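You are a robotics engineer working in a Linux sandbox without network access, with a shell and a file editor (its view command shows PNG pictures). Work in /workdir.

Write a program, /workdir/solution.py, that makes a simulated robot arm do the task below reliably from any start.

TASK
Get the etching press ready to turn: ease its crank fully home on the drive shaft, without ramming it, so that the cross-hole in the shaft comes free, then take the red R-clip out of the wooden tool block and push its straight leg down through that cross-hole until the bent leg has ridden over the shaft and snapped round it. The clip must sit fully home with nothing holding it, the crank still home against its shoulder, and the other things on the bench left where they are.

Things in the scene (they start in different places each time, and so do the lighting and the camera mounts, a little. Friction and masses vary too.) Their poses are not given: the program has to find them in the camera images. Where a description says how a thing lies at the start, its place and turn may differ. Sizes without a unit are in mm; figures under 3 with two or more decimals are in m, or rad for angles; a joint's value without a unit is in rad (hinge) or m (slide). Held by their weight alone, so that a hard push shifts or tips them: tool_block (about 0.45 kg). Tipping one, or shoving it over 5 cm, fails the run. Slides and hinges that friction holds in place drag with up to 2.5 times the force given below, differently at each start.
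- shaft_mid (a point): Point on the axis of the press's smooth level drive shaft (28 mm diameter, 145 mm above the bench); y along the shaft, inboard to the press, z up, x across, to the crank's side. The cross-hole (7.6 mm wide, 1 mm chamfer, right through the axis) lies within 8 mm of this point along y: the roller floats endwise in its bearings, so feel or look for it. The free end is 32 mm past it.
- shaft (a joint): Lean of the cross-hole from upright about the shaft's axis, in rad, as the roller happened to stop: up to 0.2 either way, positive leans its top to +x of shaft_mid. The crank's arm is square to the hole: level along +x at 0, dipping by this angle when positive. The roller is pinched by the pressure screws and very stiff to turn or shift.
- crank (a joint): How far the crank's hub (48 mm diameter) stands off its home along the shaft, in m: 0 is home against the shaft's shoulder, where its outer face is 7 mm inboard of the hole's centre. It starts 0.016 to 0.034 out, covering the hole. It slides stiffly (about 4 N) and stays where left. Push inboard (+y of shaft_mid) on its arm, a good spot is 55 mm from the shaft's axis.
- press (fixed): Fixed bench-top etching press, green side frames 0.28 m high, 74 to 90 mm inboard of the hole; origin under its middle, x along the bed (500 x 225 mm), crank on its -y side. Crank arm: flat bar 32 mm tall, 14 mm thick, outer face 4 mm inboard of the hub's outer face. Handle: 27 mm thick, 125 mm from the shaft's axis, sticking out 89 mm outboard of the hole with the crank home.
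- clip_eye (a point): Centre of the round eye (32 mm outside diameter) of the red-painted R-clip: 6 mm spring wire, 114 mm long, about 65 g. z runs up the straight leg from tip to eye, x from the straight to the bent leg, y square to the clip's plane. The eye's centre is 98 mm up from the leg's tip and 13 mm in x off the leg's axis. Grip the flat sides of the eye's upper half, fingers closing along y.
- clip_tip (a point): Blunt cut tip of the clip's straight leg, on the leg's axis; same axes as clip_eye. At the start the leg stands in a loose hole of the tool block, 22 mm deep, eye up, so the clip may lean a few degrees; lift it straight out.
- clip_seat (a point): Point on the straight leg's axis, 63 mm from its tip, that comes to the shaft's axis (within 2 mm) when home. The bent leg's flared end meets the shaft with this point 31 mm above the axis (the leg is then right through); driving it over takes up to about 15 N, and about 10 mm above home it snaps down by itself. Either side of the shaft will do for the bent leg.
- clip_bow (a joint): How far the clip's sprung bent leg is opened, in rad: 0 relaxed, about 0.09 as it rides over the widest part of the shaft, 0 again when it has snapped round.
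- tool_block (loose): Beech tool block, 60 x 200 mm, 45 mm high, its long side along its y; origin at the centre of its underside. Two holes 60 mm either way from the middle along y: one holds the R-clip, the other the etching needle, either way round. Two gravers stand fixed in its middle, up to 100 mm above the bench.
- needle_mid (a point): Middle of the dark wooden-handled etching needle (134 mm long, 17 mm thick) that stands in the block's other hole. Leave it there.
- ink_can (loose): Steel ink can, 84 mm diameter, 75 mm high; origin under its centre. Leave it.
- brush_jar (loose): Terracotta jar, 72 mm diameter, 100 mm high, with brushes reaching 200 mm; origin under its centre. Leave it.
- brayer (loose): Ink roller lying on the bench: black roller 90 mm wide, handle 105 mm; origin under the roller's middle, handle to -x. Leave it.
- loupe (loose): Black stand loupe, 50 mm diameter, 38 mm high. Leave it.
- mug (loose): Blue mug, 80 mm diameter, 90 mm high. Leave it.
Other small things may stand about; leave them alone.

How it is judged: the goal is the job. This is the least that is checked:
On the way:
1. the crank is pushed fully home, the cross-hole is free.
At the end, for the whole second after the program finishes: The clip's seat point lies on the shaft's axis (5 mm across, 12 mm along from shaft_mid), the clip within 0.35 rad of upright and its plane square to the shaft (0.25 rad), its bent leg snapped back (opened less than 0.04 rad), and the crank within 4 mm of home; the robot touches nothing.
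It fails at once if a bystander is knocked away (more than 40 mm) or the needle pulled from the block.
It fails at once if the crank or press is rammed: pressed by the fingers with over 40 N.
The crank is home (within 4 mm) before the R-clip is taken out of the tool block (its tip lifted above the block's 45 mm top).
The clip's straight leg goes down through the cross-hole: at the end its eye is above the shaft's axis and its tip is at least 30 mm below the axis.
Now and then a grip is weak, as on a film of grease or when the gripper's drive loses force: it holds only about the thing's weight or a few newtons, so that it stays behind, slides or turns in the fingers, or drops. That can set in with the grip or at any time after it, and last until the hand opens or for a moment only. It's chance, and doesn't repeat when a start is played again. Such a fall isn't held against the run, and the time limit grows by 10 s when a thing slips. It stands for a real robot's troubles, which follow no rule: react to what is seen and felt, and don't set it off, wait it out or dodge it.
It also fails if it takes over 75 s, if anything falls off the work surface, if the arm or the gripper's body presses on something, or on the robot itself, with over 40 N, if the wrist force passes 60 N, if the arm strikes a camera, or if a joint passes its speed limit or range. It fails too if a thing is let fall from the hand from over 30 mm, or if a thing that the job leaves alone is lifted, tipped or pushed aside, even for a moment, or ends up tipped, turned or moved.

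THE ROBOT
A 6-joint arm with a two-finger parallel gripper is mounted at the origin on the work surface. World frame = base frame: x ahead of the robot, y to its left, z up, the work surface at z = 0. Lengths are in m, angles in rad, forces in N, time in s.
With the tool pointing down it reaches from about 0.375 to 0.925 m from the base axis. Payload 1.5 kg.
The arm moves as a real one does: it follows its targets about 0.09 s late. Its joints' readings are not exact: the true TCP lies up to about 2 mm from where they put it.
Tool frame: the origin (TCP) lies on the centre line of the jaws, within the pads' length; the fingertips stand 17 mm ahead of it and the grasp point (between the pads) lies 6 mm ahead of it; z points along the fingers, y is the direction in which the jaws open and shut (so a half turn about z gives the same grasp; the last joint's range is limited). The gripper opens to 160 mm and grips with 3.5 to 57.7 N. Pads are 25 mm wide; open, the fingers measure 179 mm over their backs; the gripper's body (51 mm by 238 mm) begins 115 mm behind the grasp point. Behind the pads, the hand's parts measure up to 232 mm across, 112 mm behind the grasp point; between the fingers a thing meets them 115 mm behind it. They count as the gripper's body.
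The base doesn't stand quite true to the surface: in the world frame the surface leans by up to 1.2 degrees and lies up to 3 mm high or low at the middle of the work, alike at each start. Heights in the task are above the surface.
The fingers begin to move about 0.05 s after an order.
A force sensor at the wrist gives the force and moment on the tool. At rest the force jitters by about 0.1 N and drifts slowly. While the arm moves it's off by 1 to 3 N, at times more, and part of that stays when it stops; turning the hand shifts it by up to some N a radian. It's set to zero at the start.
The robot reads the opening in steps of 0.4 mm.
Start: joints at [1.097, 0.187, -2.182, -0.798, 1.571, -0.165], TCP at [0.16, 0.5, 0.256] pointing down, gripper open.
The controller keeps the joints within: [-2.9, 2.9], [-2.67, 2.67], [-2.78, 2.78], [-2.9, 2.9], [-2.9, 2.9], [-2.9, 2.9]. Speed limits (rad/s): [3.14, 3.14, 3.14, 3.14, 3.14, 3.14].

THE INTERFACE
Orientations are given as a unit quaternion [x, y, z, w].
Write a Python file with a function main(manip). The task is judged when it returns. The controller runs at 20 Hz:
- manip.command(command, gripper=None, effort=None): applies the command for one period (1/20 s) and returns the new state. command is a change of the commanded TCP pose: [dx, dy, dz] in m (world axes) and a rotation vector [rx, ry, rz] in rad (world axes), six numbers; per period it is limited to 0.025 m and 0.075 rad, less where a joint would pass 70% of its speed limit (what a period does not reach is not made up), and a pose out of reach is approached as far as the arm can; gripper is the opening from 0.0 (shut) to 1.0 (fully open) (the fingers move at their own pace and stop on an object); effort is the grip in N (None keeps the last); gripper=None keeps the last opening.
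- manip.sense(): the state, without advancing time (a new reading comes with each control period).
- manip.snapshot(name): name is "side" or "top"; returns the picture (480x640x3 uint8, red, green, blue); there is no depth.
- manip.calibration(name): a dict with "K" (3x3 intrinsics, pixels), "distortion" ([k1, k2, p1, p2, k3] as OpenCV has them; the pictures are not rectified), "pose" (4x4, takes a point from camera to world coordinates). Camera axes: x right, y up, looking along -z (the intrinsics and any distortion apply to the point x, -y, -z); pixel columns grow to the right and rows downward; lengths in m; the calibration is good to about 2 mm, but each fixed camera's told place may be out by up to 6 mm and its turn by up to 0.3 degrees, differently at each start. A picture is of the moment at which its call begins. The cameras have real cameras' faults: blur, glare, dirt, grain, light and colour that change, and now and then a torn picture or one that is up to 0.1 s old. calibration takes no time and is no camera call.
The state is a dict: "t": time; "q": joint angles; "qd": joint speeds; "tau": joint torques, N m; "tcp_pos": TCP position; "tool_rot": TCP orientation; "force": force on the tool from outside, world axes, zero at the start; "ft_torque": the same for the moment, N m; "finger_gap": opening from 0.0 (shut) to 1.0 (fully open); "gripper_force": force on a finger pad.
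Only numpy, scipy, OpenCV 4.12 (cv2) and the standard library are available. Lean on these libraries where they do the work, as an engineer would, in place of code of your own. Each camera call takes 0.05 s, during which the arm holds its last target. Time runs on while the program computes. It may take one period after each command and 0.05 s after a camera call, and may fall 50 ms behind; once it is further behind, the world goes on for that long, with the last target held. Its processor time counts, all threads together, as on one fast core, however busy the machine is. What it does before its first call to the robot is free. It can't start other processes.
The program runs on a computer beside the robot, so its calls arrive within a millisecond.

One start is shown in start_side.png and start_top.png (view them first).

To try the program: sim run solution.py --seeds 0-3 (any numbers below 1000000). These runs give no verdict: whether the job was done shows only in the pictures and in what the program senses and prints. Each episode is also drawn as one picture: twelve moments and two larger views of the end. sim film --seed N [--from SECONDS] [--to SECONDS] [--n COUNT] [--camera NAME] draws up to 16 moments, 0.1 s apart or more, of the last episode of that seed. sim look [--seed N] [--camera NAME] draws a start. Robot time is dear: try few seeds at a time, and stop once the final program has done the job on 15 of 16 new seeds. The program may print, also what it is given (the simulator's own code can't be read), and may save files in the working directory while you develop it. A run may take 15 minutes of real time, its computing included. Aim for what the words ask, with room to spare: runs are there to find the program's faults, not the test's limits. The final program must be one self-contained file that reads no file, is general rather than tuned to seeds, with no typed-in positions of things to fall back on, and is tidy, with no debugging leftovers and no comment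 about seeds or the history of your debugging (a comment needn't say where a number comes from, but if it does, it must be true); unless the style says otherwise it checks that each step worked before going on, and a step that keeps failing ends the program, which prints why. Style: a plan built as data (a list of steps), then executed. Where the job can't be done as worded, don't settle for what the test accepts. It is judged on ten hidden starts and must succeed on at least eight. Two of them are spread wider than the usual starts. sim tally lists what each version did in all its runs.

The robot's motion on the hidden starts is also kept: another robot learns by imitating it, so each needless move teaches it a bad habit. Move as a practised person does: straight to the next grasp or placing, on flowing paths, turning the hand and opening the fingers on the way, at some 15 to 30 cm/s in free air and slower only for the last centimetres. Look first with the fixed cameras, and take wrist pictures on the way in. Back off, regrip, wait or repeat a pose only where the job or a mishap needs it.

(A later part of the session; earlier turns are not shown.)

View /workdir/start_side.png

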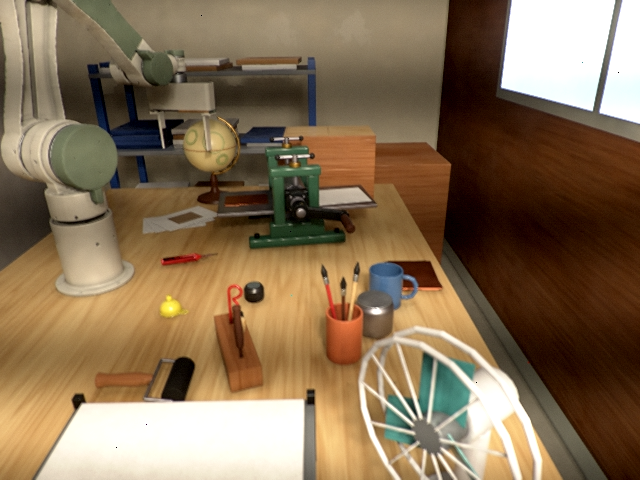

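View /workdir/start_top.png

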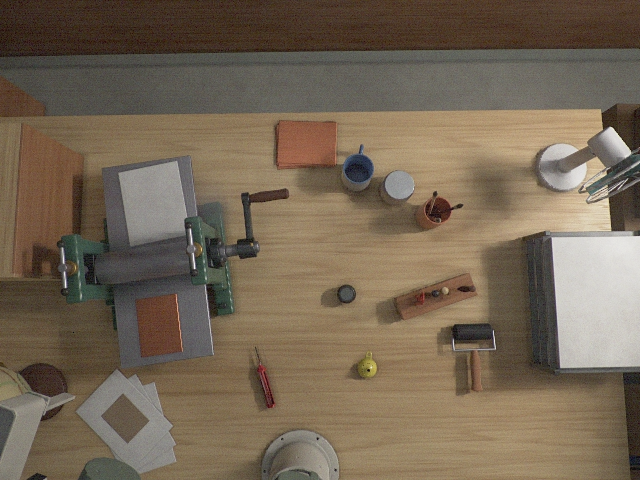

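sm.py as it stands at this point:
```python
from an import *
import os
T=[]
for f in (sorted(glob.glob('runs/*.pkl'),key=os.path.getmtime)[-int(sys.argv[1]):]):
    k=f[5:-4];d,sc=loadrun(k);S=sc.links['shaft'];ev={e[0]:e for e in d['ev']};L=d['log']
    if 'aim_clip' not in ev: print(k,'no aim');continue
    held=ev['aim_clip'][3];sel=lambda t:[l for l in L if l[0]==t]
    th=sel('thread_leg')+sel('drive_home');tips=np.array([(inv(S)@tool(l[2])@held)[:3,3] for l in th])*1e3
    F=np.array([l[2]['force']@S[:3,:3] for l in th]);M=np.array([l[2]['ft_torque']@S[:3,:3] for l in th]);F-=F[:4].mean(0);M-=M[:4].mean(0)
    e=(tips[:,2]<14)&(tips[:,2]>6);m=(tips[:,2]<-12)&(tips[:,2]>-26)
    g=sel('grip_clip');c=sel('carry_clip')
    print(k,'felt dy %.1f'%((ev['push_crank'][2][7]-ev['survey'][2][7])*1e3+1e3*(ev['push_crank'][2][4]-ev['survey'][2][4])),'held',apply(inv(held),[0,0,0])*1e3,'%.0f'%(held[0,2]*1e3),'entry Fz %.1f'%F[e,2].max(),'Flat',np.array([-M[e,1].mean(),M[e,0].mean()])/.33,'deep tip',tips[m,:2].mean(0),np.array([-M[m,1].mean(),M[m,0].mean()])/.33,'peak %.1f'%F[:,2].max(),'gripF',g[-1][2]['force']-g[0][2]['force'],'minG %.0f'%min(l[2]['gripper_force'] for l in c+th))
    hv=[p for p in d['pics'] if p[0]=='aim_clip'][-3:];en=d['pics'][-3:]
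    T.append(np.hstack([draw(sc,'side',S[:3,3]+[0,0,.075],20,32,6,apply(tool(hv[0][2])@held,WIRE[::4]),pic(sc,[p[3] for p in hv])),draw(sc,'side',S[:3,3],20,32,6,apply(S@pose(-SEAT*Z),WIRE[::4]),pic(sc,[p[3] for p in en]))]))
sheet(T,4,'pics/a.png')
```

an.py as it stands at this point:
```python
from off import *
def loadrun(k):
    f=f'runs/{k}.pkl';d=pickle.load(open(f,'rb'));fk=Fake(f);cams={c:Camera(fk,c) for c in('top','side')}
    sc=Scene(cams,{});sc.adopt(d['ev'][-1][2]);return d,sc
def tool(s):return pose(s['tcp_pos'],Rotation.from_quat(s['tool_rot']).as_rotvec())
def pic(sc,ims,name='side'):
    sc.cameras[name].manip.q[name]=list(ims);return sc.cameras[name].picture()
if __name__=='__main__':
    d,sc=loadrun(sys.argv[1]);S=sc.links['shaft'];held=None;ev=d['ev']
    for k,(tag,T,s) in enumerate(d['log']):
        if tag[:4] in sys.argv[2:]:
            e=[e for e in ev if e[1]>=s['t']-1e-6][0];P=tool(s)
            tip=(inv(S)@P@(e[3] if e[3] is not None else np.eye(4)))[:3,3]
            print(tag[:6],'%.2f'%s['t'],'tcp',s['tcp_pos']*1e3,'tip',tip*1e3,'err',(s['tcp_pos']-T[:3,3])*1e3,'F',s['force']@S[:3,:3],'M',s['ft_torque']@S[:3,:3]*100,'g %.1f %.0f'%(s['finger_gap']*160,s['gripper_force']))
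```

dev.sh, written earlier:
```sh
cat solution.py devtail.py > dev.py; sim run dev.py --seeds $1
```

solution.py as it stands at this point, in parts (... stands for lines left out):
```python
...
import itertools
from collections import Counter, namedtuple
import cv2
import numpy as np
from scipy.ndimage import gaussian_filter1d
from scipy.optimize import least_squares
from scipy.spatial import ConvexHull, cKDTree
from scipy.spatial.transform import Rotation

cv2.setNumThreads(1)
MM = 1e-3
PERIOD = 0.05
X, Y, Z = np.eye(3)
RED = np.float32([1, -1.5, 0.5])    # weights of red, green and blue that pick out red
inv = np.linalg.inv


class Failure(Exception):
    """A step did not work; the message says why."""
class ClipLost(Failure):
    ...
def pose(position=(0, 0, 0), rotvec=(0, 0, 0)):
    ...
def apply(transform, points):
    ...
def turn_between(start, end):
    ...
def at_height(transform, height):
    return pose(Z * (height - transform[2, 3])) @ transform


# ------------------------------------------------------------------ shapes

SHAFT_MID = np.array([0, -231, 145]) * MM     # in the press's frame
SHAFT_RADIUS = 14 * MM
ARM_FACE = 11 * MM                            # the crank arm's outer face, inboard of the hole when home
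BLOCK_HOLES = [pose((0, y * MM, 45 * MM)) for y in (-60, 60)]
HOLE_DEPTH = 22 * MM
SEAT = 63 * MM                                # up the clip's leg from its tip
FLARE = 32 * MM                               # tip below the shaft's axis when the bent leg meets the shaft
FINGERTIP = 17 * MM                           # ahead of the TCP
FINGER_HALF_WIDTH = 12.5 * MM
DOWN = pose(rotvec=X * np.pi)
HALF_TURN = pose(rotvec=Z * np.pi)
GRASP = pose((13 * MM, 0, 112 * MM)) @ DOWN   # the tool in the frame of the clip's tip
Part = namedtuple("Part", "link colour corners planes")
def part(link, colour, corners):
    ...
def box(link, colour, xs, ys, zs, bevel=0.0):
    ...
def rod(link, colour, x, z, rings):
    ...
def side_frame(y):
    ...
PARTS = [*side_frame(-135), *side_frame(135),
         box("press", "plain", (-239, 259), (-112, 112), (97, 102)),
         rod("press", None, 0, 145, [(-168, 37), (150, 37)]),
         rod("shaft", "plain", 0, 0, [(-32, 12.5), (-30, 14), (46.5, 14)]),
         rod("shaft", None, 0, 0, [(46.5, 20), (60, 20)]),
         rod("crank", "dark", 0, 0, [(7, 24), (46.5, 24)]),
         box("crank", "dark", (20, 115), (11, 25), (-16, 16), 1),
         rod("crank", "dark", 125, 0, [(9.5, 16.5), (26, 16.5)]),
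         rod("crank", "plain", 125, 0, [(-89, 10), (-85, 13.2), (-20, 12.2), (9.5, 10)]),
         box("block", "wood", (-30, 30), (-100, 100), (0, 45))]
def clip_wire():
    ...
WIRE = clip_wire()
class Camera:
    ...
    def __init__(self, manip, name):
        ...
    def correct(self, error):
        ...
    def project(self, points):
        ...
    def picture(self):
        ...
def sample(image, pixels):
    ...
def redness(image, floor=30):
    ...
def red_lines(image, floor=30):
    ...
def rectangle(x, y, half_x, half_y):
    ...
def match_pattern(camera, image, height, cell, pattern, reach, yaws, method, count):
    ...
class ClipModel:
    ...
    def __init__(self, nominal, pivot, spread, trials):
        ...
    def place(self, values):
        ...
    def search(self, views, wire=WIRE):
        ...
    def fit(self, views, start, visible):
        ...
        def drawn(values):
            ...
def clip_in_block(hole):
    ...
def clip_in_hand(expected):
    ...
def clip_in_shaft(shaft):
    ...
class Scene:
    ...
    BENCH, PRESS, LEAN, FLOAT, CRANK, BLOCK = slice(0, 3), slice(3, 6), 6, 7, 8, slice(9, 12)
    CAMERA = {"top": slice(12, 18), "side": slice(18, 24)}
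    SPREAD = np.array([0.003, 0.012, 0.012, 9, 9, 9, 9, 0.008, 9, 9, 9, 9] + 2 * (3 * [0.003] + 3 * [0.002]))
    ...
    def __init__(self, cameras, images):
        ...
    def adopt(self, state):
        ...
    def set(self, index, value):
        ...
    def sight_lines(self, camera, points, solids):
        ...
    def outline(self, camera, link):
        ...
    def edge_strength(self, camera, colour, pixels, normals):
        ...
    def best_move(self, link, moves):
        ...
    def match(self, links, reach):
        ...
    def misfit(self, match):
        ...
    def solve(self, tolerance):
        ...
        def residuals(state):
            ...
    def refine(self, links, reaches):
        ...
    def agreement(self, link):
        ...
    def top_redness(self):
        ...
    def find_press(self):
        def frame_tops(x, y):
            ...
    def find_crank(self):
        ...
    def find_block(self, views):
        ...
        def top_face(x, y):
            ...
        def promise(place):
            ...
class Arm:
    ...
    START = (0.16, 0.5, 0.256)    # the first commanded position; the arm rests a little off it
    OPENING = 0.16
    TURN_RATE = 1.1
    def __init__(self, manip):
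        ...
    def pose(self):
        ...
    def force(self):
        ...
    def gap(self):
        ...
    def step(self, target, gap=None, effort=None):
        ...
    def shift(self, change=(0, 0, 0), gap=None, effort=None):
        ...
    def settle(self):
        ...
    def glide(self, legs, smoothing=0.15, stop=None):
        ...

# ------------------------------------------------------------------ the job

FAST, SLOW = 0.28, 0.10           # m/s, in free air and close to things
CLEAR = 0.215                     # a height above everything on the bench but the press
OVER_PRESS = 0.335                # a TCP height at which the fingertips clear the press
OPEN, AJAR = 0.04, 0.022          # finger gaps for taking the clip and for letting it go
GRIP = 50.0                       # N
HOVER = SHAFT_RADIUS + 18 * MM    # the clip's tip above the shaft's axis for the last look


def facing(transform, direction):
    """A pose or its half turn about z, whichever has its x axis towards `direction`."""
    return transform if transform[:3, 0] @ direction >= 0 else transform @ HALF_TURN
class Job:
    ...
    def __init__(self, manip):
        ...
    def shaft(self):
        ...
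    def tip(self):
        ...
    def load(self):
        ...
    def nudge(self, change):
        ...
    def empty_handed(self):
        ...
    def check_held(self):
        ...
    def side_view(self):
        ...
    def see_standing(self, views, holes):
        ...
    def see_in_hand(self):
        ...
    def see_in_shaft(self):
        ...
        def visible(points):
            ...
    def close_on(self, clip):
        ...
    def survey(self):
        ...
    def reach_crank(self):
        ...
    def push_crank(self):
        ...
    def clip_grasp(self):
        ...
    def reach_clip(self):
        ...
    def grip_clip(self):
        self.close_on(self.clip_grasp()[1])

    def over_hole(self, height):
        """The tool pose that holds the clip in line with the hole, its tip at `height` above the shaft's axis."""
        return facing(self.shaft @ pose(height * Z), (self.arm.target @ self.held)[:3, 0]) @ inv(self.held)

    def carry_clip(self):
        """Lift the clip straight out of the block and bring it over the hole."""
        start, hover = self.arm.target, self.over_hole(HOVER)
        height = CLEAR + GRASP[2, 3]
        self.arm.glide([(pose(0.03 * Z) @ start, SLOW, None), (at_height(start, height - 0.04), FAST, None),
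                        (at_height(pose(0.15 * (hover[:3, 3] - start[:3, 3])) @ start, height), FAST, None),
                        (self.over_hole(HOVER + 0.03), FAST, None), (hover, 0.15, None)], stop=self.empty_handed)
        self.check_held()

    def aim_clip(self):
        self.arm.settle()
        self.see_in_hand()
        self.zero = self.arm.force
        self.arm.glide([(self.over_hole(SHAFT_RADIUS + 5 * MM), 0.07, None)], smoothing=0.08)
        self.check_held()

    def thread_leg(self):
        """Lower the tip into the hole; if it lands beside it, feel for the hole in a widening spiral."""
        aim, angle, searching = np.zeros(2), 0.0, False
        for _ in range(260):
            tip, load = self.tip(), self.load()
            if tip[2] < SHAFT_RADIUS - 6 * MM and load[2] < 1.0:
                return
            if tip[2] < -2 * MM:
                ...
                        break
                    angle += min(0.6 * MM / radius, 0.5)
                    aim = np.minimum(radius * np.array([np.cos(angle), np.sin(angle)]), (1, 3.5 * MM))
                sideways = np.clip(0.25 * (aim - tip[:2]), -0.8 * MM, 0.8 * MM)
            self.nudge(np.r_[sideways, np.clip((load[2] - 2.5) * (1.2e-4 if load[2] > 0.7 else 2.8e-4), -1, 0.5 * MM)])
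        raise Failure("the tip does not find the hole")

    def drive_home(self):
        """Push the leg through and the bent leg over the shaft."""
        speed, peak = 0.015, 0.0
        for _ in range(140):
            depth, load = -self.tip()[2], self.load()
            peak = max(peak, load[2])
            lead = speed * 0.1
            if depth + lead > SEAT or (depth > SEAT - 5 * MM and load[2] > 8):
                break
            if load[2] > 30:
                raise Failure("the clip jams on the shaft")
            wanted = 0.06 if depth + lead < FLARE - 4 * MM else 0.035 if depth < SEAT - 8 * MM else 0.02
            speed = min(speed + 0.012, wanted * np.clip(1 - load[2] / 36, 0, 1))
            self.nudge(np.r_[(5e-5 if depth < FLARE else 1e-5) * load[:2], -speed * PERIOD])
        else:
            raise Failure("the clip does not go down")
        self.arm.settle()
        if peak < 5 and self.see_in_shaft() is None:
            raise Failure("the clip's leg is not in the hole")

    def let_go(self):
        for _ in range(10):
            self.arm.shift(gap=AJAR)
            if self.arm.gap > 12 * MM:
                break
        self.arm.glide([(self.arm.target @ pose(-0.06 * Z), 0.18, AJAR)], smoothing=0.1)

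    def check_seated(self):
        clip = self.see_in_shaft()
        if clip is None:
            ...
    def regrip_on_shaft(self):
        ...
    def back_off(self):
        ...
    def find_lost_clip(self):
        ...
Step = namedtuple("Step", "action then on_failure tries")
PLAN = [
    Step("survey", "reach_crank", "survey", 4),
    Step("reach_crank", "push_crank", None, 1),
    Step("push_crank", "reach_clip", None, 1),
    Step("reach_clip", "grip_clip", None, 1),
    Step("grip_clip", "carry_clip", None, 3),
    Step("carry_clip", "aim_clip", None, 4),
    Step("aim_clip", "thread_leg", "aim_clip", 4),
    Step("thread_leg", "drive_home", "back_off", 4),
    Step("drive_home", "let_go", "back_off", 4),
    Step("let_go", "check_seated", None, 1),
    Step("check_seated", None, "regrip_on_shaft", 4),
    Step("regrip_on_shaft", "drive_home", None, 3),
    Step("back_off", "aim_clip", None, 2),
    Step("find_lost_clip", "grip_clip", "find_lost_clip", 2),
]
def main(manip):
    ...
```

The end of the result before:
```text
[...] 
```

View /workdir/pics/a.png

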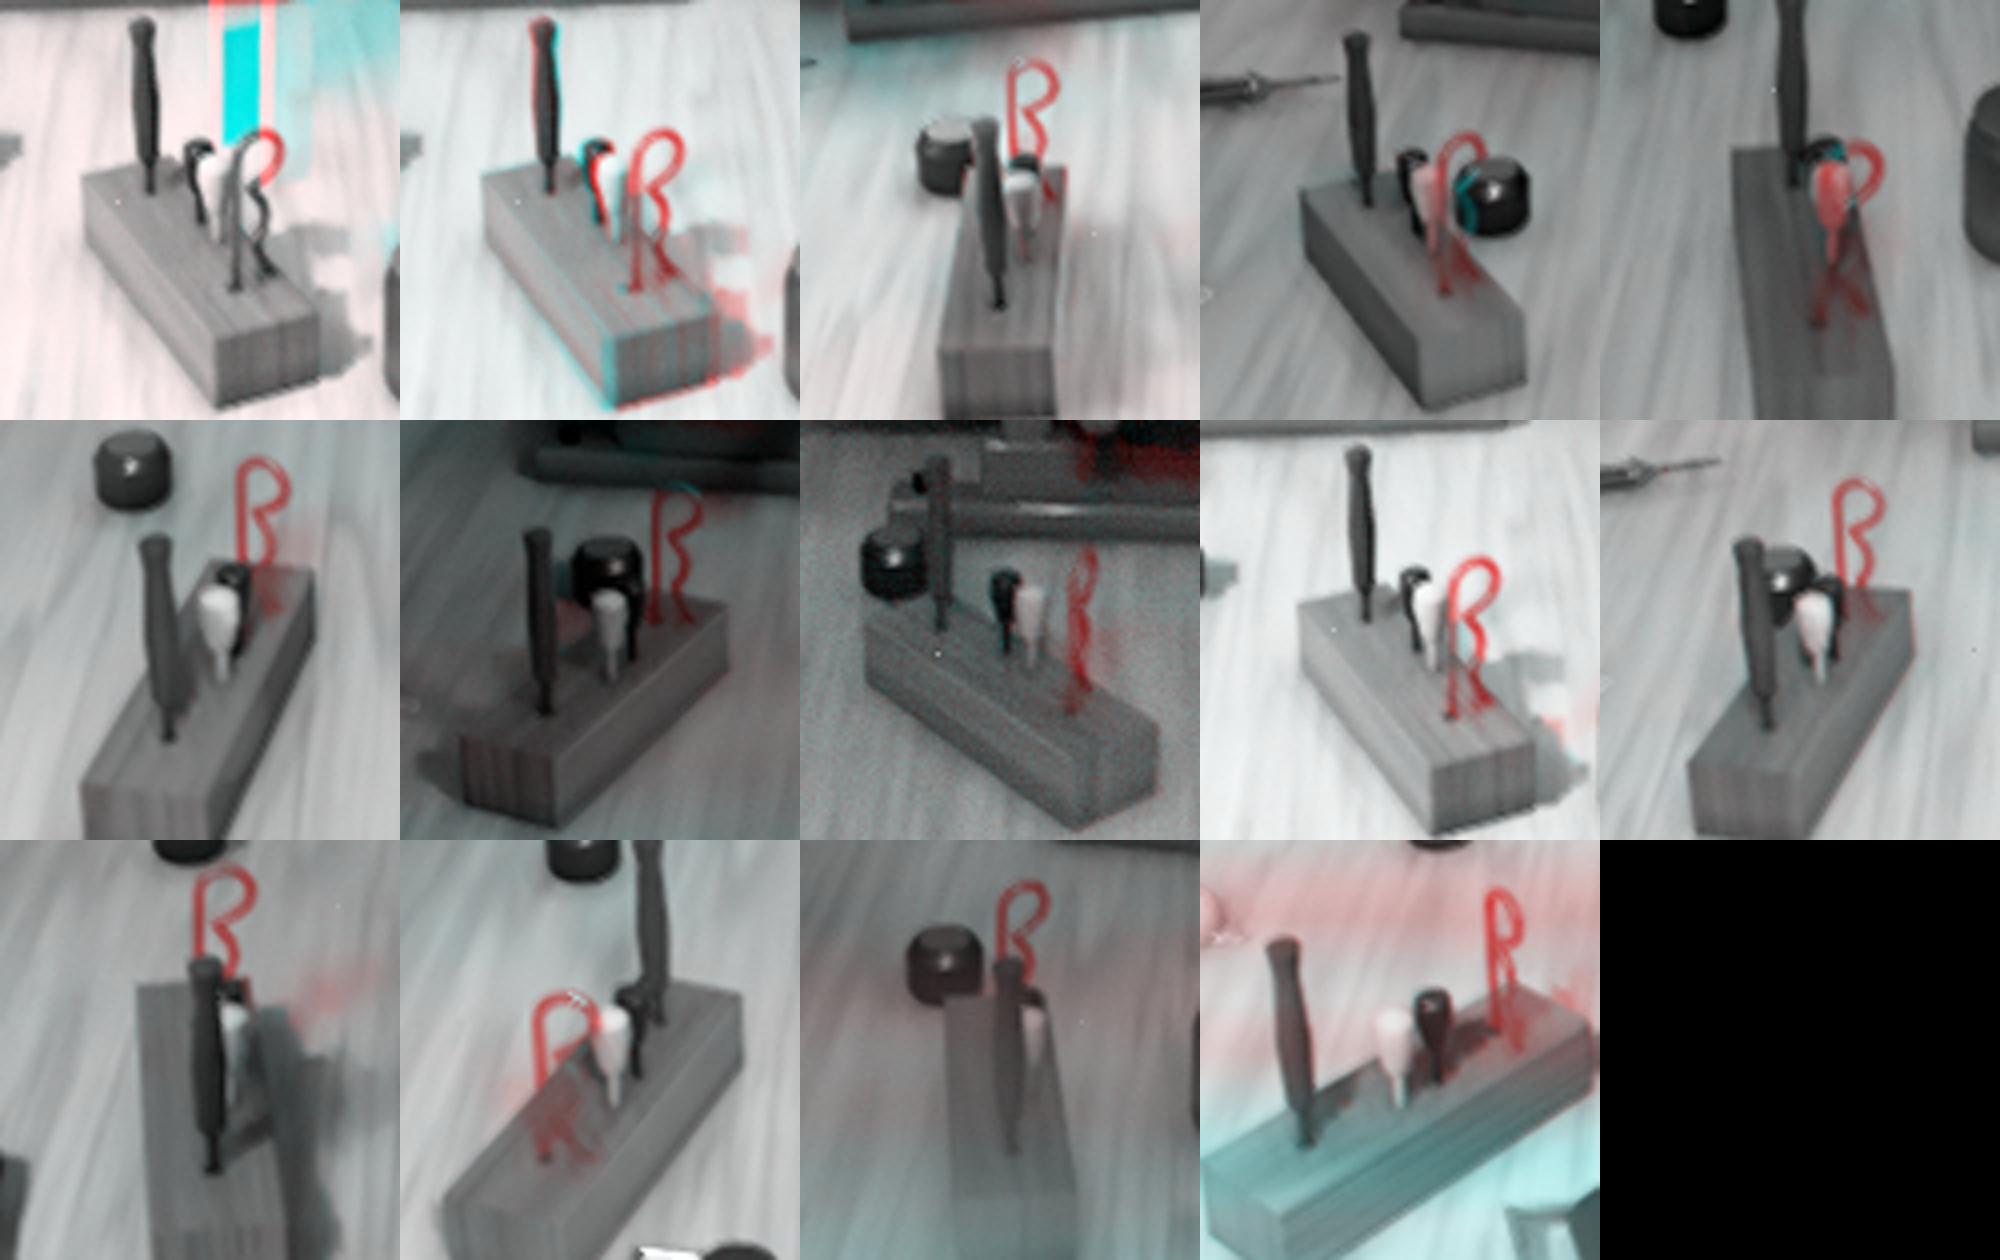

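```bash
cd /workdir; python3 - <<'E'
s=open('solution.py').read()
a=s.index("    def carry_clip(self):");b=s.index("    def aim_clip")
s=s[:a]+'''    def carry_clip(self):
        """Draw the clip straight out of the block and bring it over the hole."""
        start, hover = self.arm.target, self.over_hole(HOVER)
        height = CLEAR + GRASP[2, 3]

        def grip_failing():
            leg_in_block = self.arm.target[2, 3] - start[2, 3] < HOLE_DEPTH - 10 * MM
            return self.empty_handed() or (leg_in_block and self.arm.state["gripper_force"] < WEAK_GRIP)

        lift = [(pose(rise * Z) @ start, speed, None) for rise, speed in ((0.008, 0.04), (0.024, 0.07), (0.05, 0.15))]
        across = at_height(pose(0.12 * (hover[:3, 3] - start[:3, 3])) @ start, height)
        arrived = self.arm.glide(lift + [(at_height(start, height - 0.04), FAST, None), (across, FAST, None),
                                         (self.over_hole(HOVER + 0.03), FAST, None), (hover, 0.15, None)], stop=grip_failing)
        self.check_held()
        if not arrived:
            self.arm.glide([(pose(2 * MM * Z) @ start, 0.05, None)], smoothing=0.08)
            raise ClipLost("the grip is too weak to carry the clip")

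'''+s[b:]
a=s.index("    def drive_home(self):");b=s.index("    def let_go")
s=s[:a]+'''    def drive_home(self):
        """Push the leg through and the bent leg over the shaft. A clip that sits badly in the hand only goes part way."""
        tool = inv(self.held)
        well_held = abs(tool[2, 2]) > np.cos(0.15) and np.linalg.norm(tool[:3, 3] - GRASP[:3, 3]) < 8 * MM
        goal = min(SEAT, tool[2, 3] - FINGERTIP - HUB_RADIUS - 4 * MM) if well_held else FLARE - 3 * MM
        speed, peak = 0.015, 0.0
        for _ in range(140):
            depth, load = -self.tip()[2], self.load()
            peak = max(peak, load[2])
            ahead = depth + speed * LAG
            if ahead > goal or (depth > goal - 5 * MM and load[2] > 8):
                break
            if load[2] > 28:
                raise Failure("the clip jams on the shaft")
            wanted = 0.06 if ahead < FLARE - 6 * MM else 0.035 if depth < goal - 8 * MM else 0.02
            speed = min(speed + 0.012, wanted * np.clip(1 - load[2] / 36, 0, 1))
            self.nudge(np.r_[(5e-5 if depth < FLARE else 1e-5) * load[:2], -speed * PERIOD])
        else:
            raise Failure("the clip does not go down")
        self.arm.settle()
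        snapped = peak > 5 and self.load()[2] < 0.5 * peak
        if not snapped and self.see_in_shaft() is None:
            raise Failure("the clip's leg is not in the hole")

'''+s[b:]
s=s.replace("GRIP = 50.0                       # N","GRIP, WEAK_GRIP = 55.0, 8.0       # N")
s=s.replace("PERIOD = 0.05\n","PERIOD, LAG = 0.05, 0.1\n").replace("SHAFT_RADIUS = 14 * MM","SHAFT_RADIUS, HUB_RADIUS = 14 * MM, 24 * MM")
open('solution.py','w').write(s)
E
sh dev.sh 12-27 | grep -v -e drawn -e printed -e peaks; python3 sm.py 16
```

```text
seed 12: ran (20.04 s, 0.24 s of it while the program computed)
    Done: the crank is home and the clip is seated.
    key 91033 survey@0.5 reach_cr@4.4 push_cra@6.3 reach_cl@9.8 grip_cli@10.2 carry_cl@14.0 aim_clip@14.8 thread_l@15.6 drive_ho@17.6 let_go@18.6 check_se@18.7
    ['survey 0.91', 'aim_clip 0.82', 'check_se 0.74']
seed 13: ran (23.15 s, 0.3 s of it while the program computed)
    carry_clip: the grip is too weak to carry the clip
    Done: the crank is home and the clip is seated.
    key 36227 survey@0.5 reach_cr@4.5 push_cra@6.4 reach_cl@9.8 grip_cli@10.2 carry_cl@11.0 find_los@12.8 grip_cli@13.2 carry_cl@15.8 aim_clip@16.6 thread_l@18.6 drive_ho@20.7 let_go@21.6 check_se@21.8
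    ['survey 0.74', 'find_los 0.74', 'aim_clip 0.86', 'check_se 0.76']
seed 14: ran (17.63 s, 0.23 s of it while the program computed)
    Done: the crank is home and the clip is seated.
    key 6119 survey@0.5 reach_cr@4.2 push_cra@5.4 reach_cl@8.2 grip_cli@8.6 carry_cl@11.4 aim_clip@12.2 thread_l@13.1 drive_ho@15.2 let_go@16.2 check_se@16.3
    ['survey 0.80', 'aim_clip 0.83', 'check_se 0.83']
seed 15: ran (19.53 s, 0.28 s of it while the program computed)
    Done: the crank is home and the clip is seated.
    key 67746 survey@0.5 reach_cr@4.3 push_cra@6.4 reach_cl@9.6 grip_cli@10.0 carry_cl@13.3 aim_clip@14.1 thread_l@15.0 drive_ho@17.1 let_go@18.0 check_se@18.2
    ['survey 0.74', 'aim_clip 0.85', 'check_se 0.72']
seed 16: ran (18.53 s, 0.23 s of it while the program computed)
    Done: the crank is home and the clip is seated.
    key 3054 survey@0.5 reach_cr@4.6 push_cra@6.1 reach_cl@9.3 grip_cli@9.7 carry_cl@12.4 aim_clip@13.2 thread_l@14.1 drive_ho@16.1 let_go@17.1 check_se@17.2
    ['survey 0.82', 'aim_clip 0.82', 'check_se 0.75']
seed 17: ran (18.02 s, 0.27 s of it while the program computed)
    Done: the crank is home and the clip is seated.
    key 75664 survey@0.5 reach_cr@3.9 push_cra@5.1 reach_cl@8.0 grip_cli@8.4 carry_cl@11.8 aim_clip@12.7 thread_l@13.5 drive_ho@15.6 let_go@16.6 check_se@16.7
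    ['survey 0.84', 'aim_clip 0.82', 'check_se 0.87']
seed 18: ran (18.57 s, 0.32 s of it while the program computed)
    Done: the crank is home and the clip is seated.
    key 366 survey@0.5 reach_cr@4.1 push_cra@5.4 reach_cl@8.4 grip_cli@8.8 carry_cl@12.2 aim_clip@13.1 thread_l@14.1 drive_ho@16.1 let_go@17.1 check_se@17.2
    ['survey 0.88', 'aim_clip 0.85', 'check_se 0.75']
seed 19: ran (19.42 s, 0.27 s of it while the program computed)
    Done: the crank is home and the clip is seated.
    key 30088 survey@0.5 reach_cr@3.9 push_cra@5.6 reach_cl@9.0 grip_cli@9.4 carry_cl@13.1 aim_clip@14.0 thread_l@14.8 drive_ho@17.0 let_go@17.9 check_se@18.1
    ['survey 0.92', 'aim_clip 0.85', 'check_se 0.86']
seed 20: ran (20.74 s, 0.29 s of it while the program computed)
    Done: the crank is home and the clip is seated.
    key 17163 survey@0.5 reach_cr@4.5 push_cra@6.1 reach_cl@9.0 grip_cli@9.4 carry_cl@12.7 aim_clip@13.5 thread_l@16.2 drive_ho@18.3 let_go@19.2 check_se@19.4
    ['survey 0.93', 'aim_clip 0.88', 'check_se 0.80']
seed 21: ran (18.56 s, 0.36 s of it while the program computed)
    Done: the crank is home and the clip is seated.
    key 13984 survey@0.6 reach_cr@4.6 push_cra@6.2 reach_cl@8.8 grip_cli@9.3 carry_cl@12.3 aim_clip@13.2 thread_l@14.1 drive_ho@16.1 let_go@17.1 check_se@17.2
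    ['survey 0.85', 'aim_clip 0.85', 'check_se 0.84']
seed 22: ran (19.73 s, 0.28 s of it while the program computed)
    Done: the crank is home and the clip is seated.
    key 42285 survey@0.5 reach_cr@4.4 push_cra@6.5 reach_cl@9.9 grip_cli@10.3 carry_cl@13.4 aim_clip@14.2 thread_l@15.2 drive_ho@17.3 let_go@18.2 check_se@18.4
    ['survey 0.85', 'aim_clip 0.86', 'check_se 0.84']
seed 23: ran (18.42 s, 0.28 s of it while the program computed)
    Done: the crank is home and the clip is seated.
    key 19998 survey@0.5 reach_cr@4.5 push_cra@6.1 reach_cl@9.0 grip_cli@9.4 carry_cl@12.2 aim_clip@13.1 thread_l@13.9 drive_ho@16.0 let_go@16.9 check_se@17.1
    ['survey 0.87', 'aim_clip 0.86', 'check_se 0.80']
seed 24: ran (18.76 s, 0.21 s of it while the program computed)
    Done: the crank is home and the clip is seated.
    key 15362 survey@0.5 reach_cr@4.1 push_cra@5.7 reach_cl@9.0 grip_cli@9.4 carry_cl@12.6 aim_clip@13.4 thread_l@14.3 drive_ho@16.4 let_go@17.3 check_se@17.5
    ['survey 0.73', 'aim_clip 0.82', 'check_se 0.85']
seed 25: ran (3.28 s, 0.78 s of it while the program computed)
    survey: the block cannot be made out in the pictures
    survey: the block cannot be made out in the pictures
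    survey: the block cannot be made out in the pictures
    survey: the block cannot be made out in the pictures
    Giving up at step 'survey': the block cannot be made out in the pictures.
    key 68802 survey@0.5 survey@1.0 survey@1.5 survey@2.0
    []
seed 26: ran (19.22 s, 0.23 s of it while the program computed)
    Done: the crank is home and the clip is seated.
    key 58337 survey@0.5 reach_cr@4.6 push_cra@6.3 reach_cl@9.9 grip_cli@10.3 carry_cl@13.2 aim_clip@14.0 thread_l@14.8 drive_ho@16.8 let_go@17.8 check_se@17.9
    ['survey 0.84', 'aim_clip 0.85', 'check_se 0.76']
seed 27: ran (3.26 s, 0.76 s of it while the program computed)
    survey: the press cannot be made out in the pictures
    survey: the press cannot be made out in the pictures
    survey: the press cannot be made out in the pictures
    survey: the press cannot be made out in the pictures
    Giving up at step 'survey': the press cannot be made out in the pictures.
    key 2728 survey@0.5 survey@1.0 survey@1.5 survey@2.0
    []
16 run
6119 felt dy -2.7 held [ 13.3  -0.  112.5] 2 entry Fz 0.1 Flat [-0.  0.] deep tip [-0.2  0. ] [-0.  -0.1] peak 14.9 gripF [-0.6  0.5  1.8] minG 55
67746 felt dy -2.5 held [ 11.5  -0.  114.1] -1 entry Fz 0.4 Flat [-0. -0.] deep tip [ 0.1 -0.3] [0. 0.] peak 15.5 gripF [0.1 0.1 1.1] minG 55
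91033 felt dy -7.1 held [ 13.3   0.  112.8] 1 entry Fz 0.9 Flat [-0.5  0. ] deep tip [-0.7 -0.6] [-0.8  0. ] peak 12.8 gripF [0.  0.  0.7] minG 55
36227 felt dy -1.5 held [ 11.2  -0.  114.3] -16 entry Fz 4.7 Flat [-0.2  0.1] deep tip [0.6 3.6] [-0.  -0.2] peak 14.5 gripF [-0.6 -1.3  0.4] minG 3
75664 felt dy -4.0 held [ 13.4  -0.  112.4] 2 entry Fz 0.6 Flat [-0.7 -0. ] deep tip [-0.7 -0.2] [-0.6 -0. ] peak 14.6 gripF [-0.2  0.1  0.6] minG 55
3054 felt dy 3.1 held [ 13.2  -0.  112.8] 2 entry Fz 0.0 Flat [-0. -0.] deep tip [-0.1 -0.4] [-0. -0.] peak 14.8 gripF [-0.3  0.5  1.2] minG 55
366 felt dy -5.0 held [ 12.1   0.  113.4] -13 entry Fz 0.2 Flat [-0.  0.] deep tip [-0.1 -0.6] [-0.  0.] peak 12.3 gripF [-0.7  1.   2. ] minG 55
30088 felt dy -5.0 held [ 13.2  -0.  112.4] 1 entry Fz 0.2 Flat [-0.  0.] deep tip [ 0.  -0.5] [-0.  0.] peak 15.0 gripF [-0.4  0.9  1.8] minG 55
13984 felt dy -0.7 held [ 11.4  -0.  111.3] -15 entry Fz 0.3 Flat [-0.  -0.1] deep tip [-0.2 -0.6] [-0.  -0.3] peak 14.1 gripF [-0.9  1.   2.2] minG 55
42285 felt dy 1.1 held [ 13.   -0.  112.5] 1 entry Fz 4.2 Flat [ 0.3 -0.5] deep tip [0.2 0.2] [ 1.4 -1.9] peak 13.4 gripF [-0.4  1.3  1.9] minG 55
17163 felt dy 0.9 held [ 10.7  -0.  113.7] -0 entry Fz 5.3 Flat [-0.1 -0.3] deep tip [ 0.4 -3.8] [-1.2  0.6] peak 13.4 gripF [-0.2  1.4  2.4] minG 55
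19998 felt dy 5.7 held [ 12.   -0.  112.5] 6 entry Fz 0.1 Flat [-0. -0.] deep tip [-0.3 -0.4] [ 0.  -0.3] peak 14.4 gripF [-1.1  0.9  2.2] minG 55
68802 no aim
2728 no aim
15362 felt dy -4.2 held [ 13.1   0.  112.4] 2 entry Fz 0.2 Flat [-0.  -0.1] deep tip [ 0.1 -0.4] [-0.2 -0.2] peak 16.3 gripF [-0.4  0.7  1.6] minG 55
58337 felt dy -0.2 held [ 13.5  -0.  113. ] 3 entry Fz -0.0 Flat [-0. -0.] deep tip [-0.2 -0.6] [-0. -0.] peak 13.3 gripF [-0.4  0.7  1.8] minG 55
```

```bash
cd /workdir; python3 off.py runs/68802.pkl runs/2728.pkl; cat > t5.py <<'E'
from an import *
T=[]
for k in sys.argv[1:]:
    j=Job(Fake(f'runs/{k}.pkl'))
    try:j.survey()
    except Failure as e:print(e)
    sc=j.scene
    for n in('top','side'):
        o=sc.images[n][...,::-1].astype(np.uint8).copy()
        for m in sc.matches:
            if m.camera.name==n:
                for q in m.camera.project(apply(sc.links[m.link],m.points)).round().astype(int): cv2.circle(o,q.tolist(),0,(0,255,255))
        T.append(o)
    T.append(cv2.cvtColor((sc.top_redness()*400+128).clip(0,255).astype(np.uint8),cv2.COLOR_GRAY2BGR))
sheet(T,3,'pics/a.png')
E
python3 t5.py 68802 2728; for k in 36227 17163 42285; do echo $k; python3 an.py $k push | tail -7;  python3 an.py $k grip | tail -4; python3 an.py $k thre | awk 'NR%3==0'; done
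```

View /workdir/pics/a.png

```text
FAIL the block cannot be made out in the pictures
runs/68802.pkl [  -2.2   -6.   -12.5  510.8  288.   -26.1  188.4   -2.6  -27.3  646.8 -368.6  579.5] [86.9 80.  82.6 24.4] 0.22
FAIL the press cannot be made out in the pictures
runs/2728.pkl [  -0.5   12.7   -3.7  488.8  194.2 -254.9   83.3   -2.6  -20.3  340.3 -286.7 -147.1] [13.9 32.4 20.7 68.1] 0.21
the block cannot be made out in the pictures
the press cannot be made out in the pictures
36227
push_c 6.09 tcp [621.8  65.5 153.3] tip [53.2 -4.  13.8] err [-0.3 -5.4 -0.3] F [ 0.4 -8.6  0.1] M [-201.9   -3.2  -16.8] g 0.4 4
push_c 6.14 tcp [621.8  66.6 153.3] tip [53.2 -2.9 13.7] err [-0.4 -5.4 -0.4] F [ 0.3 -8.5  0. ] M [-201.    -3.8  -16.5] g 0.4 4
push_c 6.19 tcp [621.7  67.6 153.3] tip [53.2 -1.8 13.7] err [-0.4 -5.4 -0.4] F [ 0.3 -8.5  0.2] M [-201.6   -1.3  -15.9] g 0.4 4
push_c 6.24 tcp [621.7  67.9 153.3] tip [53.2 -1.6 13.8] err [-0.3 -6.3 -0.3] F [  0.3 -10.5   0. ] M [-248.5   -3.8  -20.4] g 0.4 5
push_c 6.29 tcp [621.7  67.9 153.3] tip [53.2 -1.5 13.8] err [-0.3 -7.4 -0.3] F [ -0.3 -12.    0.5] M [-281.3   10.4  -23.1] g 0.4 6
push_c 6.34 tcp [621.7  67.9 153.3] tip [53.2 -1.5 13.8] err [-0.3 -8.2 -0.3] F [ -0.3 -13.5   0.7] M [-319.1   10.4  -26. ] g 0.4 7
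push_c 6.39 tcp [621.7  67.9 153.4] tip [53.2 -1.5 13.9] err [-0.2 -8.9 -0.2] F [ -0.6 -14.7   0.7] M [-345.6   14.7  -28.2] g 0.4 7
grip_c 13.09 tcp [ 604.9 -121.7  135. ] tip [  22.3 -186.3 -120.1] err [-0.2 -0.  -0.4] F [0.4 0.  0.4] M [-3.1 -5.7 -1.2] g 17.9 0
grip_c 13.14 tcp [ 604.8 -121.6  134.9] tip [  22.2 -186.1 -120.2] err [-0.3  0.1 -0.5] F [0.2 0.3 0.3] M [ 5.6 -5.3 -1.4] g 8.0 0
grip_c 13.19 tcp [ 604.5 -122.4  135. ] tip [  21.8 -187.2 -120.1] err [-0.5 -0.7 -0.4] F [-0.4 -1.   0.4] M [-36.   13.6  -0.6] g 5.0 55
grip_c 13.24 tcp [ 604.5 -122.5  135. ] tip [  21.8 -187.4 -120.1] err [-0.5 -0.8 -0.4] F [-0.2 -1.1  0.6] M [-31.8  10.6  -1. ] g 5.0 55
thread 16.79 tcp [591.3  69.  275.3] tip [ 0.7  0.1 18.1] err [0.  0.3 0.7] F [0.8 0.3 0. ] M [  1.6 -18.1  -0.8] g 5.0 55
thread 16.94 tcp [590.4  69.  272.5] tip [-0.2  0.2 15.3] err [-0.4  0.4 -0.2] F [ 0.6  0.2 -0.5] M [  1.2 -14.7  -0.3] g 5.0 55
thread 17.09 tcp [590.2  69.  270.6] tip [-0.2  0.2 13.3] err [-0.5  0.5  0. ] F [ 0.3  0.3 -0.6] M [  0.  -15.1  -0.1] g 5.0 55
thread 17.24 tcp [590.2  69.  268.3] tip [ 0.   0.2 11. ] err [-0.4  0.7  0. ] F [ 0.3  0.4 -0.2] M [  0.4 -15.9  -0.8] g 5.0 55
thread 17.39 tcp [590.8  69.  267.3] tip [ 1.   0.2 10.1] err [0.2 0.8 0.5] F [-0.3  0.5  3.5] M [ 3.  16.1 -1.3] g 5.0 55
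thread 17.54 tcp [590.8  69.  267.3] tip [ 0.9  0.2 10.1] err [ 0.8  0.3 -0. ] F [0.  0.5 4.4] M [ 4.4  7.7 -1.1] g 5.0 55
thread 17.69 tcp [589.3  69.  267.5] tip [-0.7  0.3 10.2] err [ 0.7  0.4 -0.6] F [0.8 0.5 2.6] M [  3.5 -30.2  -0.5] g 5.0 55
thread 17.84 tcp [588.   68.2 267.6] tip [-2.2 -0.4 10.2] err [-0.7  0.8 -0.7] F [0.3 0.6 2.2] M [ 12.3 -21.5  -0.6] g 5.0 55
thread 17.99 tcp [589.2  67.1 267.6] tip [-1.1 -1.6 10.2] err [-1.8  0.3 -0.6] F [-0.3  0.6  2.6] M [13.9  9.1 -1.9] g 5.0 55
thread 18.14 tcp [592.   66.8 267.4] tip [ 1.7 -2.  10.4] err [-1.1 -1.2 -0.7] F [0.1 0.1 2.3] M [ 4.9  5.1 -1.1] g 5.0 55
thread 18.29 tcp [592.6  68.7 267.3] tip [ 2.3 -0.3 10.3] err [-0.3 -1.7 -0.9] F [0.5 0.  0.8] M [ -6.8 -19.7  -0.1] g 5.0 55
thread 18.44 tcp [590.6  71.7 266.2] tip [0.3 2.9 9.1] err [-0.6 -0.5 -1.4] F [ 0.3  0.7 -0.9] M [  1.7 -14.2  -0.5] g 5.0 55
thread 18.59 tcp [590.1  72.2 265.2] tip [0.2 3.4 8. ] err [-0.8  0.  -0.1] F [ 0.1  0.  -0.7] M [ -1.1 -13.9  -0.5] g 5.0 55
17163
push_c 5.84 tcp [654.3  78.8 148.1] tip [52.3 -4.3 13.4] err [-0.2 -5.5 -0.4] F [-0.1 -8.4 -0.3] M [-188.     5.   -28.7] g 0.4 4
push_c 5.89 tcp [654.2  79.9 148.1] tip [52.2 -3.1 13.3] err [-0.2 -5.5 -0.4] F [-0.2 -8.2 -0.3] M [-187.5    5.   -27.6] g 0.4 4
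push_c 5.94 tcp [654.2  81.  148.1] tip [52.3 -2.  13.4] err [-0.2 -5.5 -0.4] F [-0.5 -8.4 -0.2] M [-187.1    5.4  -28.2] g 0.4 4
push_c 5.99 tcp [654.2  81.5 148.1] tip [52.3 -1.6 13.4] err [-0.1 -6.1 -0.4] F [-0.6 -9.8  0.1] M [-225.9   10.5  -34.2] g 0.4 5
push_c 6.04 tcp [654.2  81.5 148.1] tip [52.3 -1.5 13.4] err [-0.1 -7.2 -0.4] F [ -1.6 -11.4   0.8] M [-256.3   32.   -38.7] g 0.4 6
push_c 6.09 tcp [654.2  81.5 148.2] tip [52.2 -1.5 13.4] err [-0.1 -8.1 -0.3] F [ -1.8 -12.9   0.9] M [-292.9   35.4  -43.1] g 0.4 6
push_c 6.14 tcp [654.2  81.6 148.2] tip [52.2 -1.5 13.4] err [-0.  -8.8 -0.3] F [ -1.8 -14.1   1. ] M [-321.9   38.1  -47.3] g 0.4 7
grip_c 9.29 tcp [ 592.1 -300.9  135.2] tip [ -13.9 -388.6 -126.9] err [-0.1  0.1  0.2] F [0.2 0.2 0.1] M [ 6.3 -2.8  1.7] g 17.9 0
grip_c 9.34 tcp [ 592.  -300.9  135. ] tip [ -14.  -388.5 -127.1] err [-0.2  0.2 -0. ] F [0.3 0.1 0.1] M [ 2.7 -4.7  1. ] g 8.0 0
grip_c 9.39 tcp [ 592.1 -300.5  135. ] tip [ -13.8 -388.  -127.1] err [-0.1  0.5 -0.1] F [-1.2  1.9  2.8] M [60.  28.7  5.1] g 5.3 55
grip_c 9.44 tcp [ 592.3 -300.6  135.1] tip [ -13.7 -388.2 -127. ] err [0.  0.5 0. ] F [-0.3  1.2  2.5] M [38.7 18.9  3.9] g 5.3 55
thread 13.64 tcp [632.2  83.9 271.6] tip [ 0.8  0.3 18.2] err [0.  0.5 0.9] F [ 0.4 -0.1 -0. ] M [  0.1 -25.4   0.5] g 5.3 55
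thread 13.79 tcp [631.3  83.8 268.9] tip [ 0.1  0.3 15.4] err [-0.2  0.7 -0.2] F [ 0.7 -0.2 -0.7] M [  0.2 -24.    0.5] g 5.3 55
thread 13.94 tcp [630.7  83.8 267. ] tip [-0.2  0.3 13.4] err [-0.4  1.   0.1] F [ 0.4 -0.  -0.8] M [  1.  -23.1   1.5] g 5.3 55
thread 14.09 tcp [630.9  83.4 265.2] tip [ 0.4 -0.1 11.6] err [0.  0.8 0.5] F [0.2 0.  1.4] M [ 2.4 -9.1  1.2] g 5.3 55
thread 14.24 tcp [631.4  83.1 264.8] tip [ 1.2 -0.4 11.3] err [0.7 0.2 0.7] F [-0.4 -0.2  4.3] M [ 1.8 10.7  1.8] g 5.3 55
thread 14.39 tcp [630.9  83.  264.9] tip [ 0.7 -0.4 11.3] err [ 1.2 -0.7 -0.3] F [ 1.1 -0.1  4. ] M [  2.1 -29.1   1.1] g 5.3 55
thread 14.54 tcp [628.7  83.  265.4] tip [-1.9 -0.3 11.5] err [ 0.1 -0.6 -0.8] F [ 1.1 -0.2  2.3] M [ -1.8 -36.3   0.9] g 5.3 55
thread 14.69 tcp [628.2  83.1 265.4] tip [-2.6 -0.3 11.5] err [-1.7  0.3 -0.8] F [ 0.5 -0.1  1.9] M [  0.7 -27.6   1.1] g 5.3 55
thread 14.84 tcp [630.4  83.  265.2] tip [-0.4 -0.4 11.6] err [-1.9  0.8 -0.8] F [ 0.1 -0.1  1.5] M [ -2.4 -10.    1.5] g 5.3 55
thread 14.99 tcp [632.8  82.9 264.5] tip [ 2.  -0.6 11.3] err [-1.2 -0.1 -1.1] F [ 0.5 -0.4  0.2] M [ -7.9 -23.5   1.6] g 5.0 55
thread 15.14 tcp [633.   83.4 264.3] tip [ 2.3 -0.2 11.1] err [-0.2 -1.4 -0.9] F [ 0.5 -1.2  0.5] M [-22.9 -23.2   1.7] g 5.0 55
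thread 15.29 tcp [631.9  85.3 264.6] tip [ 1.4  1.6 11.2] err [ 0.8 -1.4 -0.5] F [ 1.4 -1.7  2.2] M [-49.2 -43.3   2.4] g 5.0 55
thread 15.44 tcp [629.4  86.4 265.5] tip [-1.   2.9 11.8] err [ 0.7 -0.1 -0. ] F [ 1.6 -1.5  2.7] M [-47.  -47.1   1.6] g 5.0 55
thread 15.59 tcp [627.2  86.1 265.8] tip [-3.4  2.7 11.7] err [-0.4  1.7 -0.3] F [ 0.9 -0.9  2.2] M [-37.4 -41.6   2. ] g 5.0 55
thread 15.74 tcp [627.2  84.1 265.7] tip [-3.5  0.9 11.6] err [-1.2  2.1 -0.4] F [ 0.7 -0.3  2.3] M [  0.7 -31.4   0.9] g 5.0 55
thread 15.89 tcp [628.3  81.1 265. ] tip [-2.5 -2.2 11.1] err [-1.9  1.4 -0.9] F [ 0.6 -0.1 -0.3] M [ -3.6 -22.8   1.2] g 5.0 55
thread 16.04 tcp [630.3  79.1 263.5] tip [-0.5 -4.3  9.9] err [-1.6  0.3 -0.6] F [ 0.6 -0.2 -0.5] M [ -2.  -24.6   1.2] g 5.0 55
thread 16.19 tcp [631.2  79.1 261.5] tip [ 0.7 -4.3  8. ] err [-0.8  0.1 -0.5] F [-0.3  0.  -0.6] M [ 2.7 18.7  1. ] g 5.0 55
42285
push_c 6.17 tcp [545.1  61.4 147.8] tip [52.  -4.8 13.4] err [-0.4 -4.7 -0.3] F [-0.1 -8.2  0.3] M [-190.4    5.3  -30.7] g 0.4 4
push_c 6.22 tcp [545.   62.5 147.8] tip [52.  -3.7 13.4] err [-0.4 -4.7 -0.3] F [-0.2 -8.2  0.4] M [-189.8    3.4  -30.8] g 0.4 4
push_c 6.28 tcp [544.9  63.7 147.8] tip [51.9 -2.6 13.4] err [-0.4 -4.7 -0.3] F [-0.3 -8.4  0.6] M [-190.4    3.   -30.7] g 0.4 4
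push_c 6.33 tcp [544.9  64.6 147.8] tip [51.9 -1.6 13.4] err [-0.4 -4.9 -0.3] F [ 0.2 -8.5  0.1] M [-206.4   -9.1  -32.9] g 0.4 5
push_c 6.38 tcp [544.9  64.7 147.8] tip [51.9 -1.6 13.4] err [-0.3 -6.  -0.3] F [  0.2 -10.8  -0.2] M [-248.9   -3.5  -41.1] g 0.4 5
push_c 6.42 tcp [544.9  64.7 147.8] tip [51.9 -1.5 13.5] err [-0.3 -7.1 -0.2] F [  0.3 -12.7  -0.3] M [-291.8   -3.9  -48.5] g 0.4 6
push_c 6.47 tcp [544.9  64.7 147.9] tip [51.9 -1.5 13.5] err [-0.2 -7.9 -0.2] F [  0.1 -14.2  -0.1] M [-328.8   -0.9  -54.4] g 0.4 7
grip_c 10.18 tcp [ 639.3 -245.9  136.3] tip [ 137.6 -311.7  -98.5] err [-0.1  0.2  0.2] F [0.2 0.4 0.2] M [ 2.6 -1.1  1.2] g 17.9 0
grip_c 10.22 tcp [ 639.1 -246.   136.2] tip [ 137.4 -311.9  -98.7] err [-0.3  0.   0. ] F [-0.1  0.2  0.1] M [-5.8  4.2  0.7] g 8.0 0
grip_c 10.28 tcp [ 639.5 -245.4  136.1] tip [ 137.9 -311.   -98.6] err [0.1 0.7 0. ] F [-0.2  1.4  1.1] M [47.2  0.8  6.9] g 5.3 55
grip_c 10.32 tcp [ 639.5 -245.3  136.2] tip [ 137.9 -310.9  -98.6] err [0.1 0.8 0. ] F [-0.6  1.5  1.8] M [39.4  7.7  7.1] g 5.3 55
thread 14.38 tcp [528.1  66.2 270. ] tip [ 0.6  0.3 18.1] err [0.  0.6 0.6] F [ 0.1 -0.1 -0.5] M [  0.7 -27.6   0.6] g 5.0 55
thread 14.53 tcp [527.1  66.2 267.4] tip [-0.1  0.4 15.4] err [-0.2  0.9 -0. ] F [-0.2  0.2 -0.7] M [  0.9 -26.1   0.9] g 5.0 55
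thread 14.68 tcp [526.5  65.7 265.3] tip [-0.3 -0.  13.2] err [-0.4  0.7  0.1] F [-0.1  0.3 -0.6] M [  0.3 -26.2   0.5] g 5.0 55
thread 14.82 tcp [526.6  65.4 263.2] tip [ 0.2 -0.4 11.2] err [-0.1  0.3  0.2] F [-0.5  0.1  1.7] M [ 1.2 -5.7  0.1] g 5.0 55
thread 14.97 tcp [526.8  65.  262.3] tip [ 0.6 -0.9 10.3] err [ 0.2 -0.5 -0.1] F [ 0.1 -0.7 -0.1] M [-22.5 -32.3   2.1] g 5.0 55
thread 15.12 tcp [526.   65.2 261.5] tip [-0.1 -0.6  9.3] err [ 0.1 -1.1  0.3] F [ 0.7 -0.7  0. ] M [-29.5 -52.2   1.8] g 5.0 55
```

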